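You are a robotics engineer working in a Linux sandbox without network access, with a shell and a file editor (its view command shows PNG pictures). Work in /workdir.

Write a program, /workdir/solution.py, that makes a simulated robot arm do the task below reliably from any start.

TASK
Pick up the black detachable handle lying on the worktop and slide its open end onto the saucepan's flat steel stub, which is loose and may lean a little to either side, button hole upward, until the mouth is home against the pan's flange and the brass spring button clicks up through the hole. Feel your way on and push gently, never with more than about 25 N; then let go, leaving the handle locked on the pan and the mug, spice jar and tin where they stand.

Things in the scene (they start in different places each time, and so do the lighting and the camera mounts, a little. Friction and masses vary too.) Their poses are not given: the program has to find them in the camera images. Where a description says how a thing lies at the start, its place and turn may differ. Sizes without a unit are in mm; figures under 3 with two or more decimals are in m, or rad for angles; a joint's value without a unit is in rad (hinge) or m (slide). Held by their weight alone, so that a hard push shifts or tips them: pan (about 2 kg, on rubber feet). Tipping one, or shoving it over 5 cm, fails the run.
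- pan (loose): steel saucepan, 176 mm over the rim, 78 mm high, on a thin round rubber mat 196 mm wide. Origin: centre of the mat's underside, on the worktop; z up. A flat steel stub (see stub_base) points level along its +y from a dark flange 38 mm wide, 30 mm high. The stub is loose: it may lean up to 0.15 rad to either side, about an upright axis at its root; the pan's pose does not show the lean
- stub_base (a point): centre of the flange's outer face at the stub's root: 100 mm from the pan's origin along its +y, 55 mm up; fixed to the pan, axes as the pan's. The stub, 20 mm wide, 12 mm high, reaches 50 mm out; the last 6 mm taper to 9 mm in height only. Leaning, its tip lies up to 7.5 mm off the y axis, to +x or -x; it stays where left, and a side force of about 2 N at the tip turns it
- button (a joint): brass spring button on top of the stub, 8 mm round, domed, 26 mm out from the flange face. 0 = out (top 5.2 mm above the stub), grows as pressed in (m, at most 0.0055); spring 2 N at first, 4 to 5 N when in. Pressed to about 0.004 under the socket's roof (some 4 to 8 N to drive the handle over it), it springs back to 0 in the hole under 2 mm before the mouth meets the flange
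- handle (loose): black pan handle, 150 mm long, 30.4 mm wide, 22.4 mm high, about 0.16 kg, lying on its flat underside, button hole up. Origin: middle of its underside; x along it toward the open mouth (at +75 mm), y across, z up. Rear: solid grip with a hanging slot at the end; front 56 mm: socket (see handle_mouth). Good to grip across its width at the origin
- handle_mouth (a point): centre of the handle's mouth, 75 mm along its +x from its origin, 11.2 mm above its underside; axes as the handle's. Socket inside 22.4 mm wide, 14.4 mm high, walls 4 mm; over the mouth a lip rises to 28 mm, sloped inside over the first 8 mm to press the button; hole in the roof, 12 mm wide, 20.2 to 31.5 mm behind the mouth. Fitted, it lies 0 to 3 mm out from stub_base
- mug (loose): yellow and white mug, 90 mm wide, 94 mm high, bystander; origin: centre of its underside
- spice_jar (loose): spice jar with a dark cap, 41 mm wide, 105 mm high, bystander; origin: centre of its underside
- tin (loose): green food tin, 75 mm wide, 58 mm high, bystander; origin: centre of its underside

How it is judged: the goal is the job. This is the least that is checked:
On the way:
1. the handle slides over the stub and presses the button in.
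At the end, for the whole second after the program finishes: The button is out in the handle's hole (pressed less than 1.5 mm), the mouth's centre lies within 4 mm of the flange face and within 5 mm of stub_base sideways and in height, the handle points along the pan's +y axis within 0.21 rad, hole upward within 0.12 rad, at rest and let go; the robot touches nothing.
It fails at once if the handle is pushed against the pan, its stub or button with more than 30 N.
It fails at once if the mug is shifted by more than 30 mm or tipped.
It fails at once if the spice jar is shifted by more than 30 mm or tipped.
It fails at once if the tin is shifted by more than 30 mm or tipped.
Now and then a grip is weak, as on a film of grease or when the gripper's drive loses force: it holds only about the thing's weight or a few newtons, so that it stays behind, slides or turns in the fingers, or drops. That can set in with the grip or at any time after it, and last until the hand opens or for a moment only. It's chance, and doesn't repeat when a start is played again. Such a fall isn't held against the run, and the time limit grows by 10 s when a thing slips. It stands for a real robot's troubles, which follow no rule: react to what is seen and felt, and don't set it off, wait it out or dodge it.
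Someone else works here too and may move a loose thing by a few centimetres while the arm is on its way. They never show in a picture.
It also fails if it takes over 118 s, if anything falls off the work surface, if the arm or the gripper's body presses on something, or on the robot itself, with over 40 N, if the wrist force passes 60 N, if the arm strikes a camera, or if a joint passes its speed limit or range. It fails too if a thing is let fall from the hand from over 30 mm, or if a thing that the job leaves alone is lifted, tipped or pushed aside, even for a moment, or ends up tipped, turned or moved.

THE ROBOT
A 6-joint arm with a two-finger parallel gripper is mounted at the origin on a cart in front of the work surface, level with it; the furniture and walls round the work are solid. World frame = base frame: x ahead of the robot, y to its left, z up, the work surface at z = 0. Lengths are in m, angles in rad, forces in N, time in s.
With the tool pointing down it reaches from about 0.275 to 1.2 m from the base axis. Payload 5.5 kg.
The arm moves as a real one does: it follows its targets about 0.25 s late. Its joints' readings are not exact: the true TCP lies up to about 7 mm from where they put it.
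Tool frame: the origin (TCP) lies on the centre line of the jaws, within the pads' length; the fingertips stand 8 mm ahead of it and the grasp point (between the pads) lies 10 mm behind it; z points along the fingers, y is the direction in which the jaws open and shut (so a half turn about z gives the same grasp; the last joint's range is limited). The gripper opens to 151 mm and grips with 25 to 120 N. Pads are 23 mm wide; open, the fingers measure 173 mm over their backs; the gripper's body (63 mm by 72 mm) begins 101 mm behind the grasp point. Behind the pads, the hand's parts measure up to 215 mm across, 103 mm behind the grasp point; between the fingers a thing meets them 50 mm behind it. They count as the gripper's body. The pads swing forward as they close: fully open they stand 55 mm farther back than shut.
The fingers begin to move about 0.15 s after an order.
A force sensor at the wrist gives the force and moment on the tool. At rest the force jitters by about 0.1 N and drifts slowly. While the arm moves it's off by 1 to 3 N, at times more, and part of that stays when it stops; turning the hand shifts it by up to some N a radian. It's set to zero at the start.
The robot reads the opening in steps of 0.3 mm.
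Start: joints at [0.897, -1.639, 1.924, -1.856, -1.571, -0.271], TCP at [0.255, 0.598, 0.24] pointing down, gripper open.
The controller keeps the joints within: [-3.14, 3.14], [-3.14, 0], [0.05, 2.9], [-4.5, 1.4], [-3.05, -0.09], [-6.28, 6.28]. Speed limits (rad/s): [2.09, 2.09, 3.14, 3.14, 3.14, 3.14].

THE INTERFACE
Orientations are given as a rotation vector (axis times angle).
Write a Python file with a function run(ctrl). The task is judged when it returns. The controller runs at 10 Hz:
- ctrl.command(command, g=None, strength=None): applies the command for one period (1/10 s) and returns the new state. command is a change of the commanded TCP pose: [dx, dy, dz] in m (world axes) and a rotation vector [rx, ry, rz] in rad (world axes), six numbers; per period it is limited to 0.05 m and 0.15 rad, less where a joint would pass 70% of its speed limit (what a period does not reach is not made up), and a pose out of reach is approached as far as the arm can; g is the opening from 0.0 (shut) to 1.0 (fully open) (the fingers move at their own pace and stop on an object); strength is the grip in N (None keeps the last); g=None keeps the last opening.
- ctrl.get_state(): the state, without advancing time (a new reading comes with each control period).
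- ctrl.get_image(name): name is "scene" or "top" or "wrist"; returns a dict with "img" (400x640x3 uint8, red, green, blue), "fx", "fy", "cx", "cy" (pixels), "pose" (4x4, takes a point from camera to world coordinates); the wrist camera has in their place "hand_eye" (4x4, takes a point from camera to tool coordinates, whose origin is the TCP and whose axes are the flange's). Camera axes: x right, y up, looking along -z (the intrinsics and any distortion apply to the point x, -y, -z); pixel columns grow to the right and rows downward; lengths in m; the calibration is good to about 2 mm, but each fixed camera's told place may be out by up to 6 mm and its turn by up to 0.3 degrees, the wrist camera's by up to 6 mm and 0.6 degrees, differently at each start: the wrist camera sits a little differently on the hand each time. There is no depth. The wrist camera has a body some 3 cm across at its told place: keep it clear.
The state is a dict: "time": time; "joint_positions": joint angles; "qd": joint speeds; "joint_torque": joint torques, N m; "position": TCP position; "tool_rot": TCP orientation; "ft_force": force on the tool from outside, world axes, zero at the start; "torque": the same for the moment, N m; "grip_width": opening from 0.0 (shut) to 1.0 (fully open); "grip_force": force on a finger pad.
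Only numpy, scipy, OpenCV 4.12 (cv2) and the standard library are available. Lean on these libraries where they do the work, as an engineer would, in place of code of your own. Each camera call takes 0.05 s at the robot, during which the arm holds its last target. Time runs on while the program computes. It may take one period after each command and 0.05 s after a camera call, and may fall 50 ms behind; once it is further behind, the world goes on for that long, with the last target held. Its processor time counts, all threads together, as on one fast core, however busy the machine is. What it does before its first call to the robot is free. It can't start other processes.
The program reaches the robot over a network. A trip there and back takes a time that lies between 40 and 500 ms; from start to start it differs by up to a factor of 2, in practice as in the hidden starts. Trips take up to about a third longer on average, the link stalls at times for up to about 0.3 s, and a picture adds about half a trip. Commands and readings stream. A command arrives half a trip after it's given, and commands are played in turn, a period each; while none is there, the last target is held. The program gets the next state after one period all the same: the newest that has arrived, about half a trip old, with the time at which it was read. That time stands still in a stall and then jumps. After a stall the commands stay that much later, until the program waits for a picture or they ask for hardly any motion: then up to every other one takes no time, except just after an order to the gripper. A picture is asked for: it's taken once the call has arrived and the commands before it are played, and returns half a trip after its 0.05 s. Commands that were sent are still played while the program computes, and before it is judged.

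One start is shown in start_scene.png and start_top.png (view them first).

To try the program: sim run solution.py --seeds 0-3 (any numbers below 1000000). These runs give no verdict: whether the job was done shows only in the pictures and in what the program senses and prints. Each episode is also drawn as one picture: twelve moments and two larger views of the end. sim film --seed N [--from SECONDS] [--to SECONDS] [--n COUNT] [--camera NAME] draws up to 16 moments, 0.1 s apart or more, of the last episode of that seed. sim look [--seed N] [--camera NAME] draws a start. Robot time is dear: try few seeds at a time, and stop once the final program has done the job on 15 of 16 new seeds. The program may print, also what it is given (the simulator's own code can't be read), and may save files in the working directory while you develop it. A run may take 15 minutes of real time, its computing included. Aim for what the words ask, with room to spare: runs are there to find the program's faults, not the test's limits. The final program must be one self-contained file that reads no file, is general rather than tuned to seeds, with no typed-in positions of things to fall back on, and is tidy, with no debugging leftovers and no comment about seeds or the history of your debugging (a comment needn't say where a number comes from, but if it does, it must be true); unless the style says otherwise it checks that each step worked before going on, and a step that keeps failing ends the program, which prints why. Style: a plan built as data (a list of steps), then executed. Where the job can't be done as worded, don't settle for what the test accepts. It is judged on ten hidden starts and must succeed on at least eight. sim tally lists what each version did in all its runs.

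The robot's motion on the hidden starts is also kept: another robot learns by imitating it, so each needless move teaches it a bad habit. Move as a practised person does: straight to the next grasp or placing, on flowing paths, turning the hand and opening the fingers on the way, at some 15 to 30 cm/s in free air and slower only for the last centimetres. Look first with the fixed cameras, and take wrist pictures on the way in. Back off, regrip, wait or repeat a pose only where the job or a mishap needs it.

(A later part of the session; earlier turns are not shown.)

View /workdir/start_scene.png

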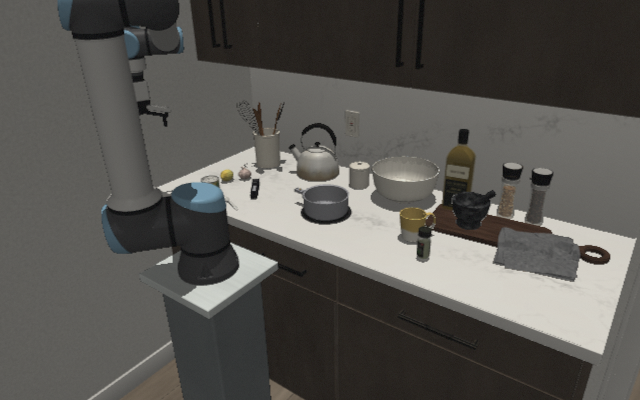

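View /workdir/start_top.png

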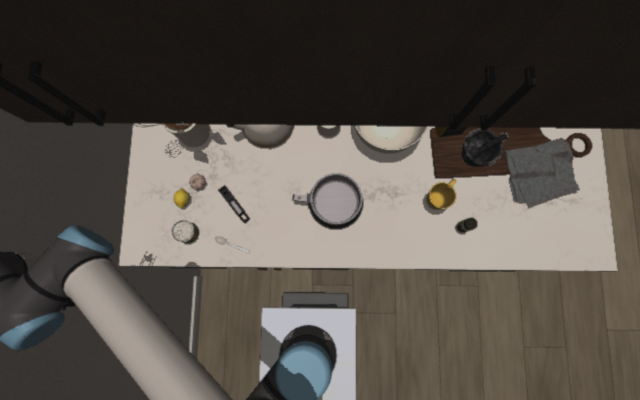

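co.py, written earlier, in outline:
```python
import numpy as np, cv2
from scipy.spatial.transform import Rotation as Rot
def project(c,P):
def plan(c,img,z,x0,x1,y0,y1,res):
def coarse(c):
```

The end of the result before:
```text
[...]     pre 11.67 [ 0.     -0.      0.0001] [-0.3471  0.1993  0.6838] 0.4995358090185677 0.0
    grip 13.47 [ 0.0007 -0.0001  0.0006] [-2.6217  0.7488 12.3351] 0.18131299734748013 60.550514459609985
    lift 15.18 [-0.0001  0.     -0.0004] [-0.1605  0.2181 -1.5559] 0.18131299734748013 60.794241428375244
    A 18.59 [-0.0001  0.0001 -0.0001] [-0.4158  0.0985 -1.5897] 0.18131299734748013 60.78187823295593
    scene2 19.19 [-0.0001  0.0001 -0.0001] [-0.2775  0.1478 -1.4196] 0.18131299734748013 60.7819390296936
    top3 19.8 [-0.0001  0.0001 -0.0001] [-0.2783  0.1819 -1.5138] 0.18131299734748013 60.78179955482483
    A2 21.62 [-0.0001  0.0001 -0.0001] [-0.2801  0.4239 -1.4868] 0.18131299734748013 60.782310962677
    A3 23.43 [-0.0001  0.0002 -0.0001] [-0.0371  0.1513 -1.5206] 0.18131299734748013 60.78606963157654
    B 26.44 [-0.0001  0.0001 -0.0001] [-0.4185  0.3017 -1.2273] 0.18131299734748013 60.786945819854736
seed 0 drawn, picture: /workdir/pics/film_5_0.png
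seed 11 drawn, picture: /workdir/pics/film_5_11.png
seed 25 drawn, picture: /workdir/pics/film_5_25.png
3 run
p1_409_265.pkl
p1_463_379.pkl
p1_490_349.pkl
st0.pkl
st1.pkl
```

```bash
cd /workdir; python3 -c "
import pickle,cv2,numpy as np,glob
for k,f in enumerate(sorted(glob.glob('d/p1*'))):
  P,_=pickle.load(open(f,'rb')); P={p['name']:p['img'][...,::-1] for p in P}
  cv2.imwrite(f'm{k}.png',np.vstack([np.hstack([P[n] for n in r]) for r in [('hover','low','pre'),('grip','A','A2'),('A3','B','scene2')]]))
"
```

View /workdir/m0.png

View /workdir/m1.png

View /workdir/m2.png

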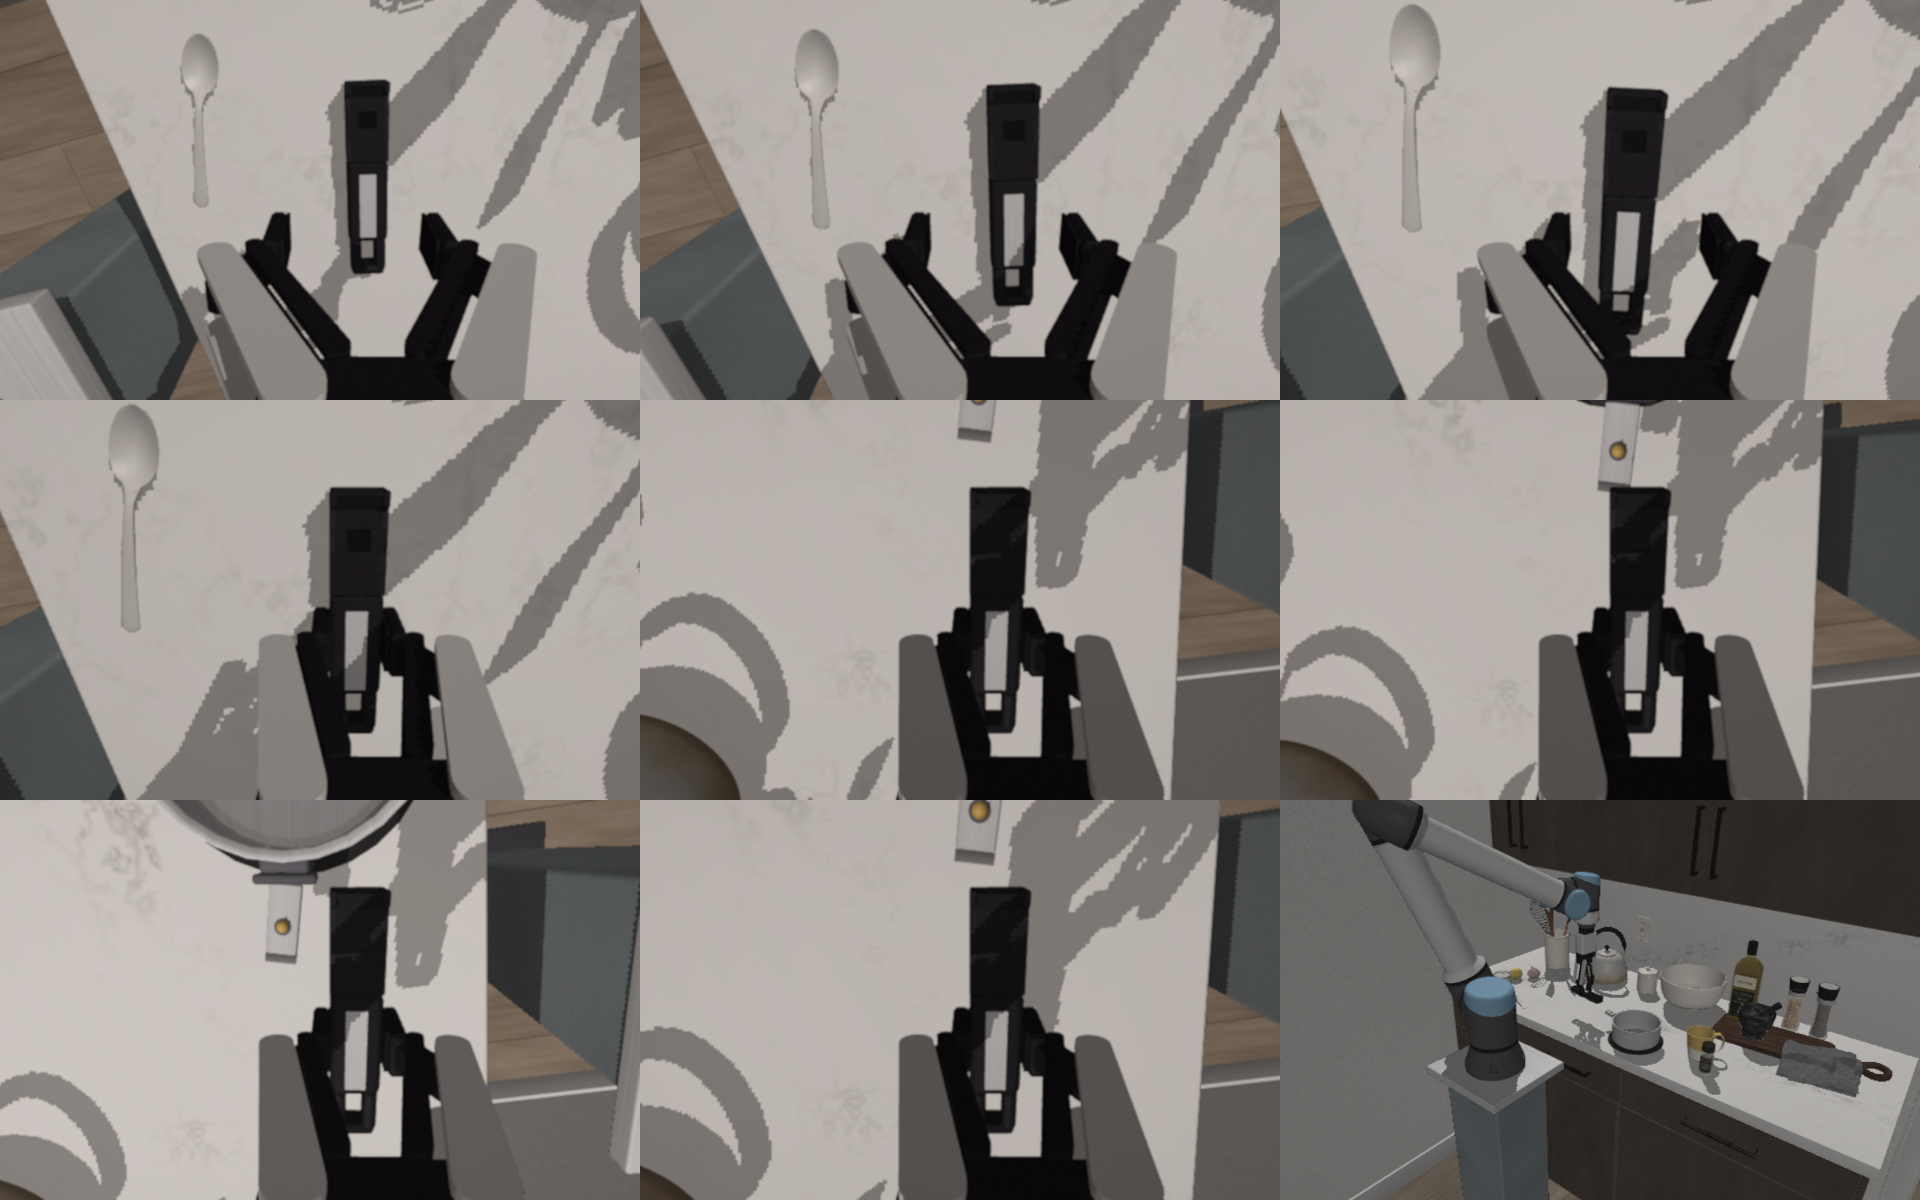

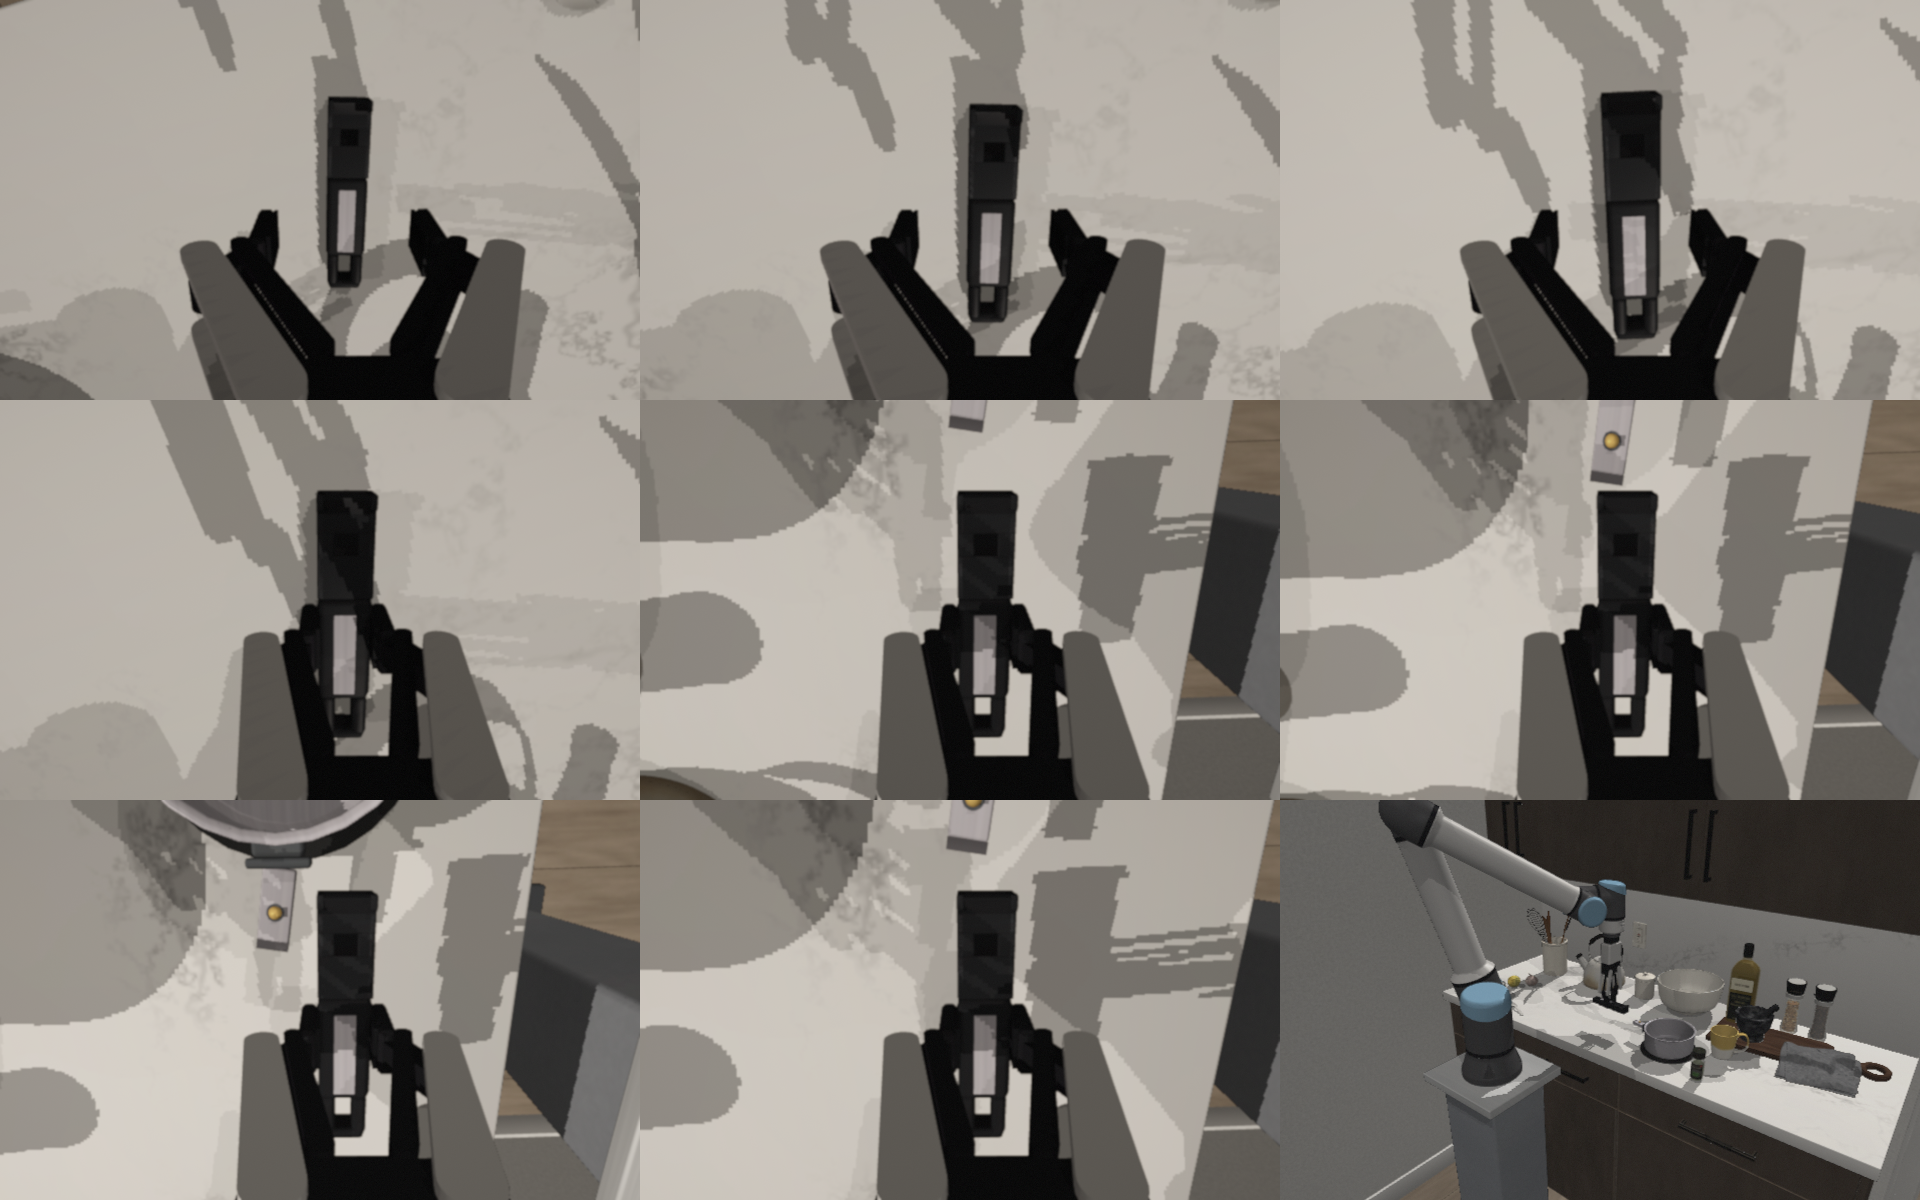

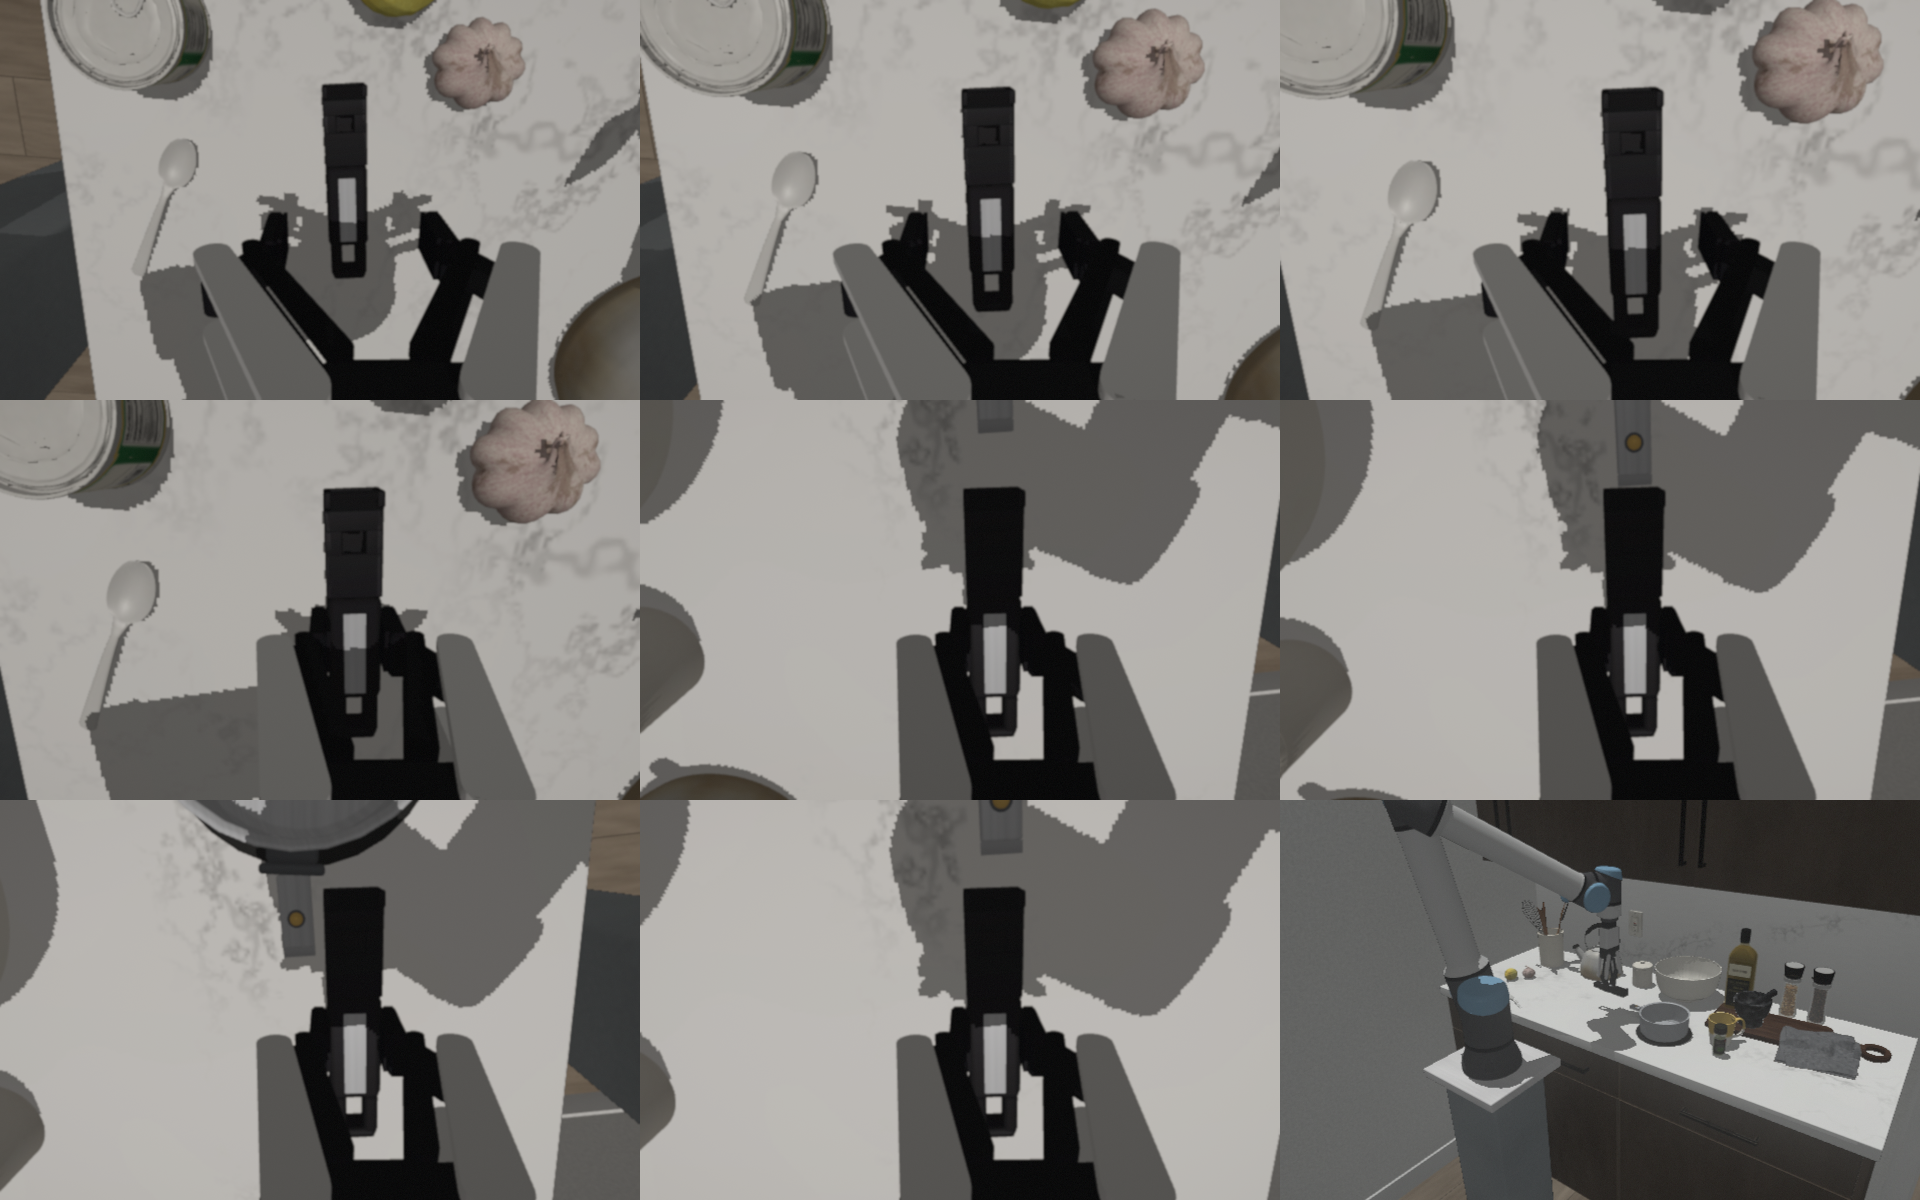

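```bash
cd /workdir; python3 -c "
import pickle,cv2,numpy as np,glob
A=[];B=[]
for k,f in enumerate(sorted(glob.glob('d/p1*'))):
  P,_=pickle.load(open(f,'rb')); P={p['name']:p['img'][...,::-1] for p in P}
  g=lambda i,s:cv2.resize((255*(i/255)**.5).astype('u1'),None,fx=s,fy=s,interpolation=cv2.INTER_CUBIC)
  A+=[g(P['pre'][75:350,305:395],3.6),g(P['B'][75:350,305:395],3.6)]
  B+=[np.vstack([g(P['A3'][20:180,225:350],4),g(P['B'][0:110,295:420],4)])]
cv2.imwrite('m0.png',np.hstack(A));cv2.imwrite('m1.png',np.hstack(B))
"
```

View /workdir/m0.png

View /workdir/m1.png

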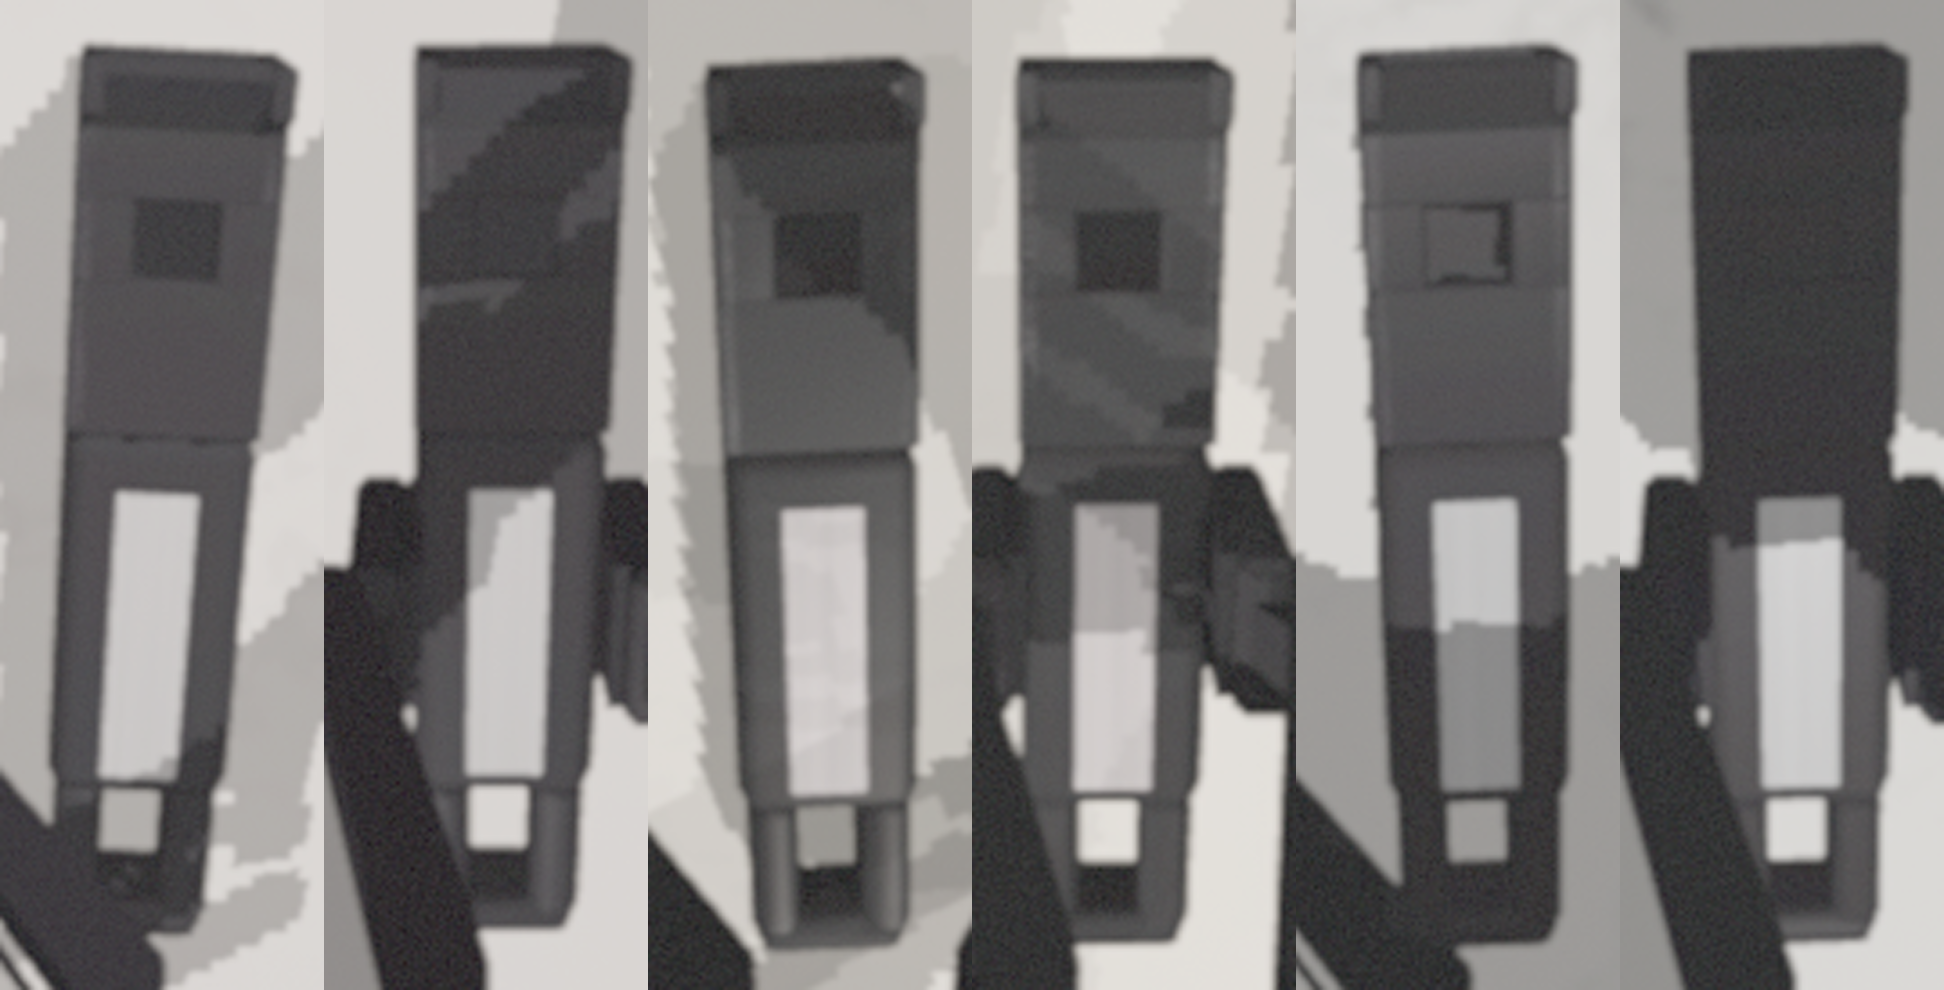

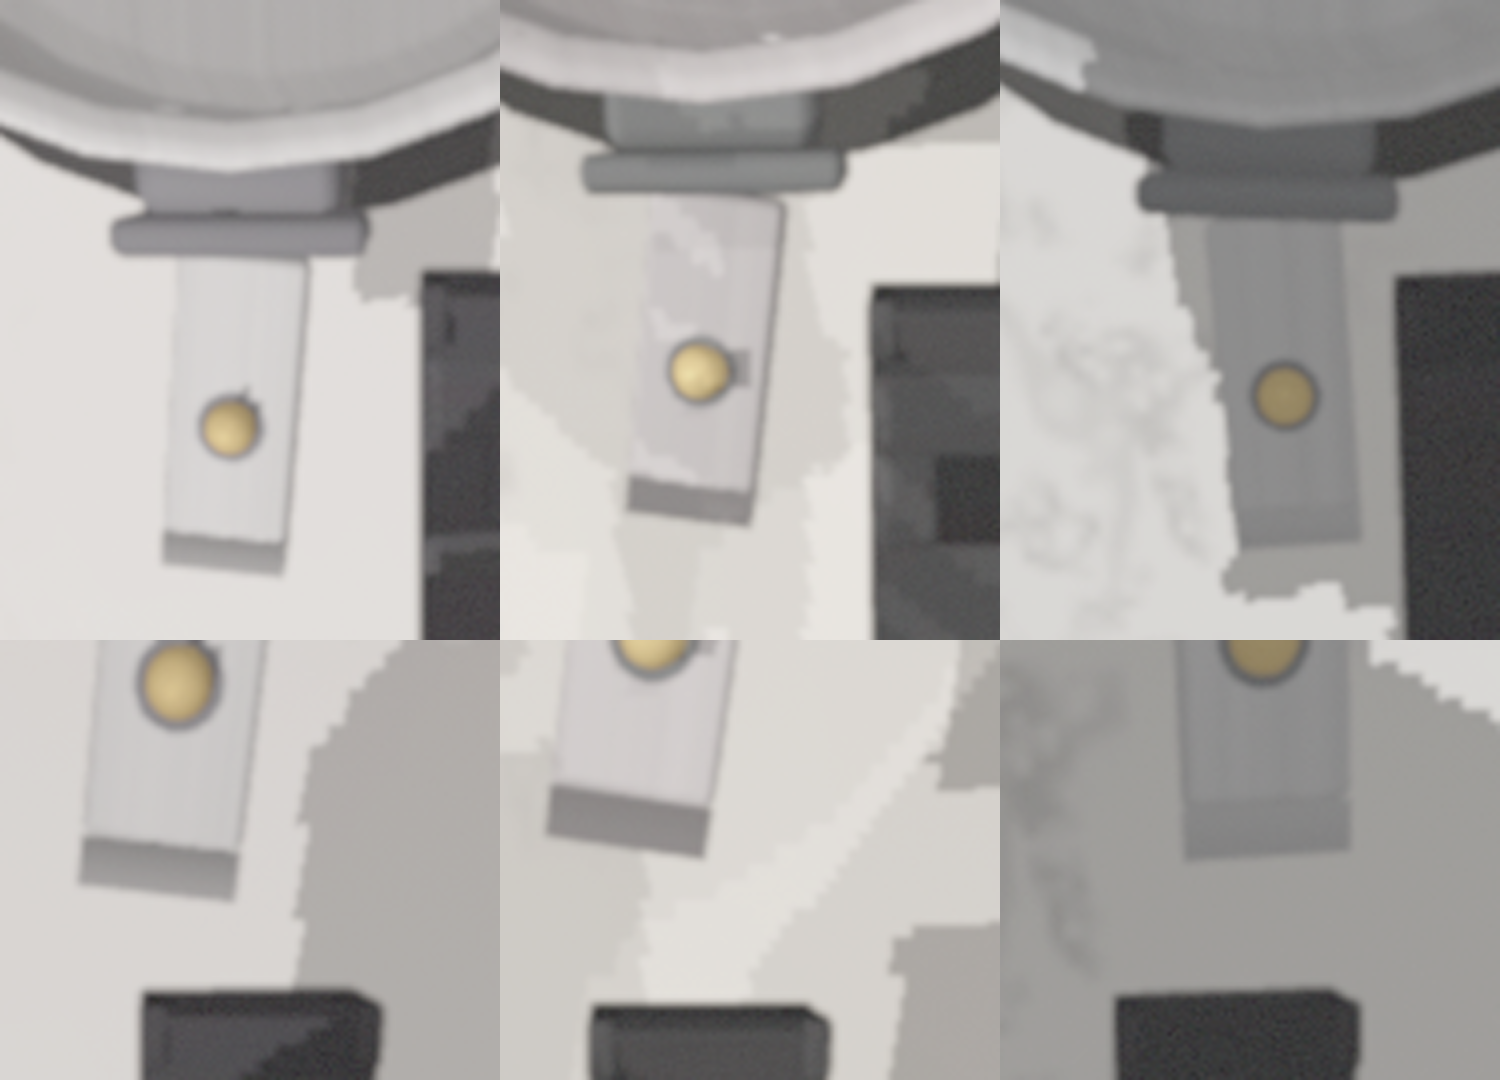

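```bash
cd /workdir; cat > pl.py <<'E'
import cv2,numpy as np
def plot(series,fn,W=1500,H=230):
    out=[]
    for name,t,Y in series:
        Y=np.asarray(Y).reshape(len(t),-1); im=np.full((H,W,3),255,'u1'); lo,hi=Y.min(),Y.max()+1e-9
        px=lambda x:50+(np.asarray(x)-t[0])/(t[-1]-t[0])*(W-60); py=lambda y:H-15-(np.asarray(y)-lo)/(hi-lo)*(H-30)
        for x in np.arange(np.ceil(t[0]),t[-1]): cv2.line(im,(int(px(x)),0),(int(px(x)),H),(230,)*3);cv2.putText(im,'%d'%x,(int(px(x)),H-2),0,.35,(0,0,0))
        for y in np.linspace(lo,hi,5): cv2.line(im,(50,int(py(y))),(W,int(py(y))),(230,)*3);cv2.putText(im,'%.3g'%y,(0,int(py(y))),0,.4,(0,0,0))
        for k in range(Y.shape[1]): cv2.polylines(im,[np.c_[px(t),py(Y[:,k])].astype('i4')],False,[(0,0,255),(0,160,0),(255,0,0),(0,0,0),(200,0,200),(0,200,200)][k],1,cv2.LINE_AA)
        cv2.putText(im,name,(60,15),0,.5,(0,0,0)); out.append(im)
    cv2.imwrite(fn,np.vstack(out))
E
python3 -c "
import pickle,cv2,numpy as np,glob
from pl import plot
S=[];T=[]
for k,f in enumerate(sorted(glob.glob('d/p1*'))):
  P,L=pickle.load(open(f,'rb')); T.append(np.vstack([p['img'][...,::-1] for p in P if p['name'] in('top2','top3')]))
  t=np.array([s['time'] for c,s in L])
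  if k>0:
    S+=[('F',t,[s['ft_force'] for c,s in L]),('M',t,[s['torque'] for c,s in L])]
  if k==2: S+=[('cmd-pos',t,[c[:3]-s['position'] for c,s in L]),('w',t,[s['grip_width'] for c,s in L])]
  for p in P:
    if p['name'] in('pre','lift','B'): R=p['tool'][:3,:3];print(p['name'],(p['s']['ft_force']@R).round(2),(p['s']['torque']@R).round(3))
plot(S,'m0.png');cv2.imwrite('m1.png',np.hstack(T))
"
```

View /workdir/m0.png

View /workdir/m1.png

```text
pre [-0.51 -0.07 -0.31] [-0.005 -0.006  0.006]
lift [-0.42  0.33  1.54] [-0.014 -0.016 -0.001]
B [-0.21  0.2   1.61] [ 0.013  0.024 -0.003]
pre [ 0.39  0.08 -0.68] [ 0.007 -0.028 -0.004]
lift [0.22 0.16 1.56] [ 0.013 -0.033 -0.01 ]
B [-0.29  0.43  1.23] [0.016 0.036 0.004]
pre [ 0.26 -0.33 -0.22] [0.003 0.004 0.004]
lift [ 0.16 -0.45  2.17] [ 0.004 -0.008  0.002]
B [1.31 0.28 2.07] [0.002 0.067 0.014]
```

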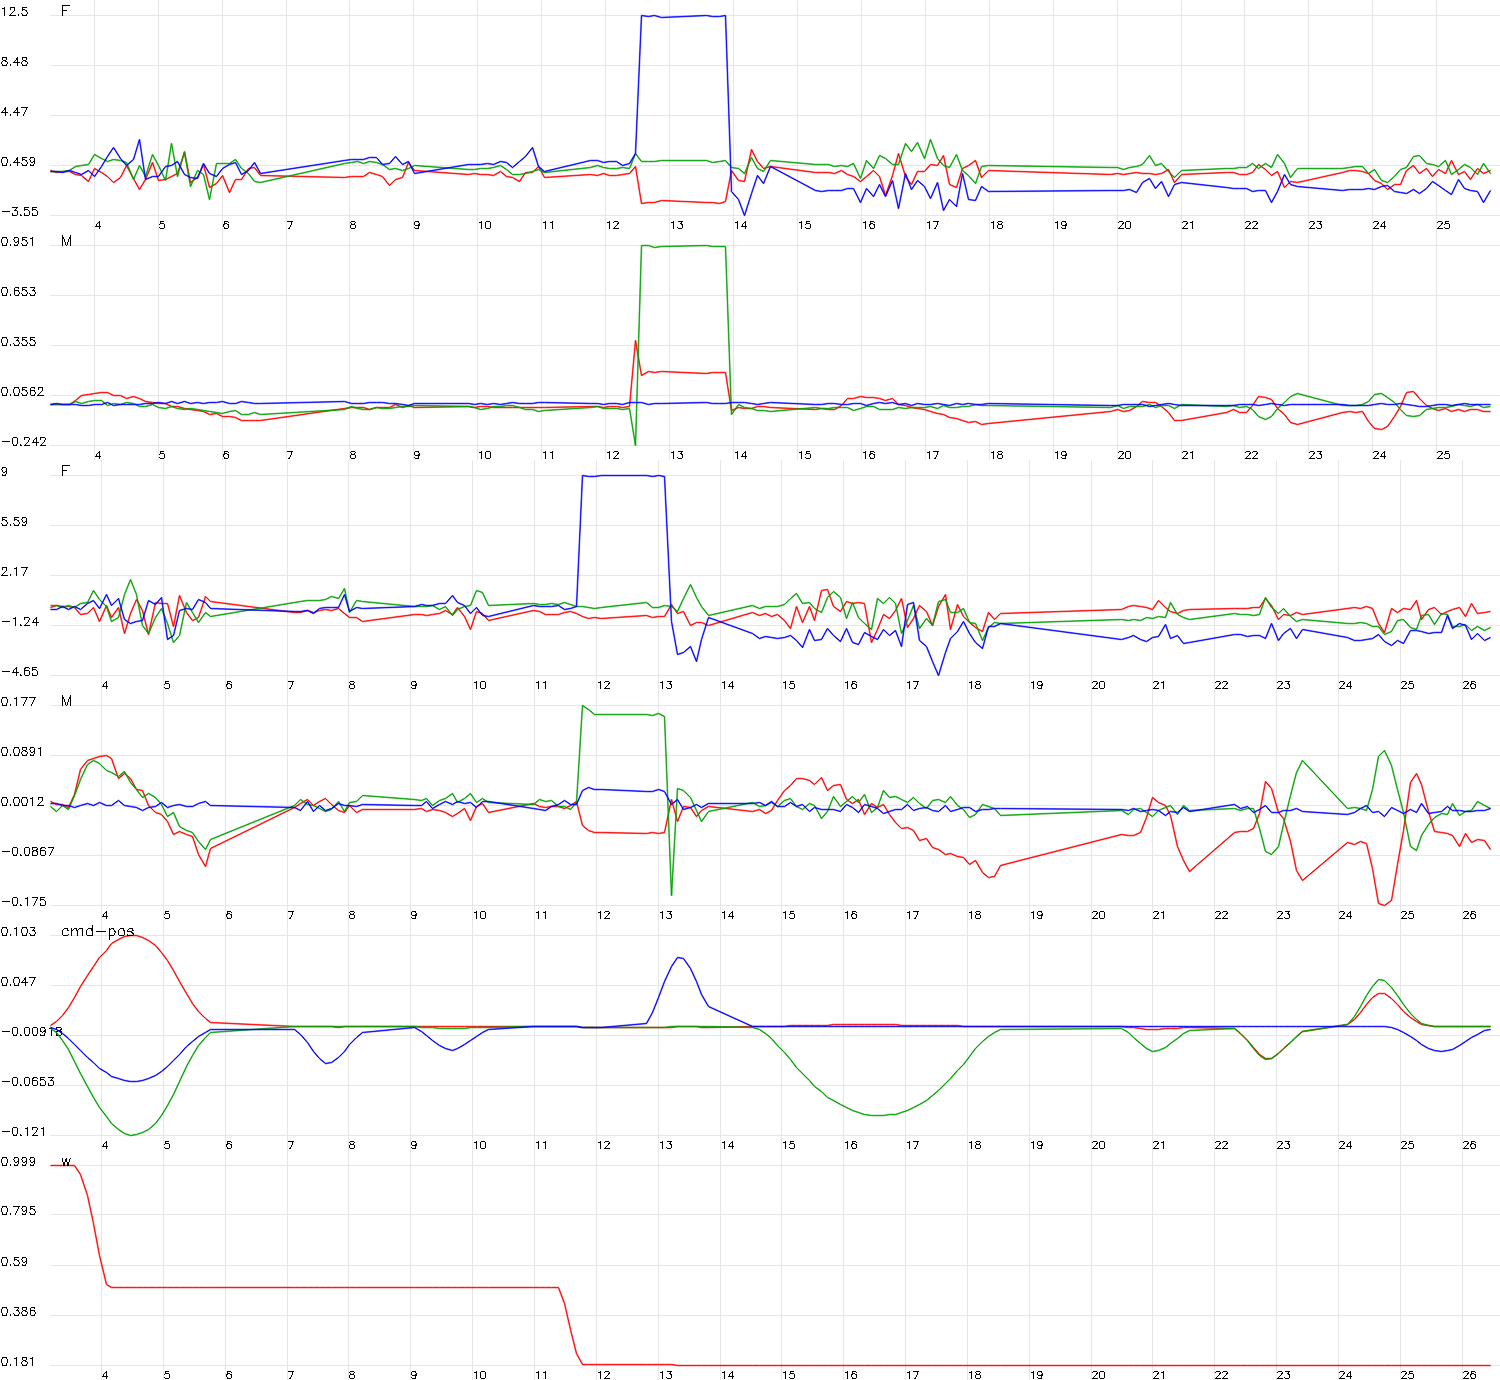

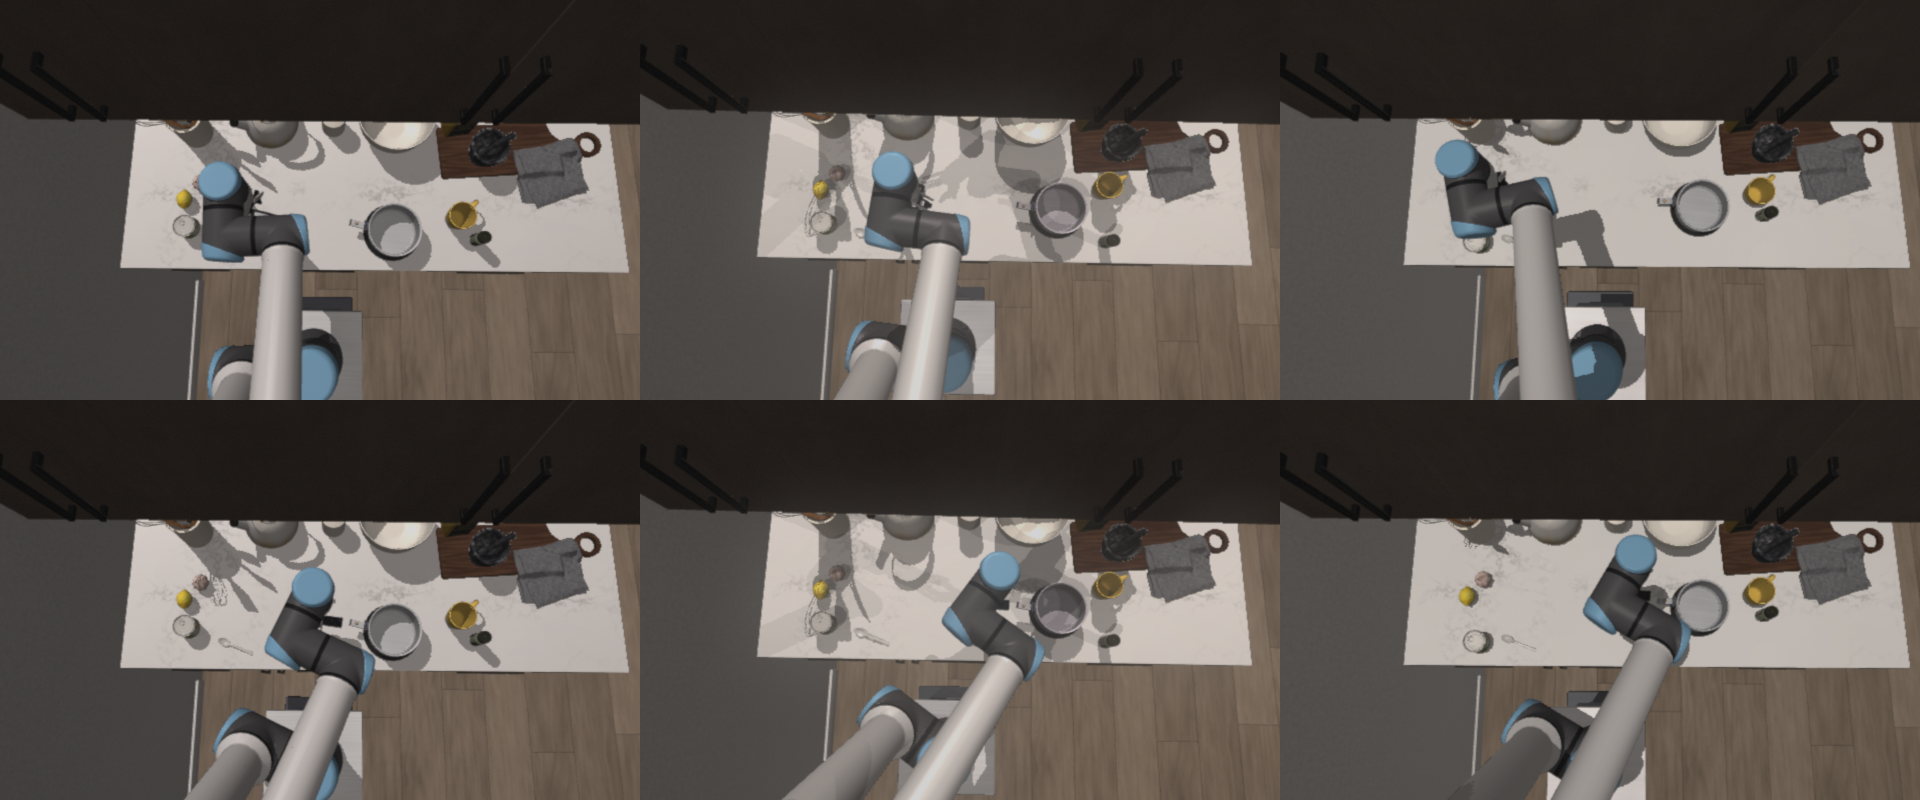

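```bash
cd /workdir; python3 -c "
import pickle,cv2,numpy as np,glob
from co import project
A=[]
for k,f in enumerate(sorted(glob.glob('d/p1*'))):
  P,_=pickle.load(open(f,'rb')); p={p['name']:p for p in P}['hover']
  i=p['img'][190:290,250:470,::-1]
  im=cv2.resize((255*(i/255)**.5).astype('u1'),None,fx=6,fy=6,interpolation=cv2.INTER_CUBIC)
  c=dict(p,pose=p['hand_eye'])
  for sy in(-1,1):
    Q=np.array([[.0115,sy*.0377,-.025],[.0115,sy*.0377,0],[.0115,sy*.0437,0]])
    cv2.polylines(im,[((project(c,Q)-[250,190]+.5)*6).astype('i4')],False,(0,0,255))
    Q=np.array([[-.0115,sy*.0377,-.025],[-.0115,sy*.0377,0],[.0115,sy*.0377,0]])
    cv2.polylines(im,[((project(c,Q)-[250,190]+.5)*6).astype('i4')],False,(0,255,0))
  A.append(im)
cv2.imwrite('m0.png',np.vstack(A))
"
```

View /workdir/m0.png

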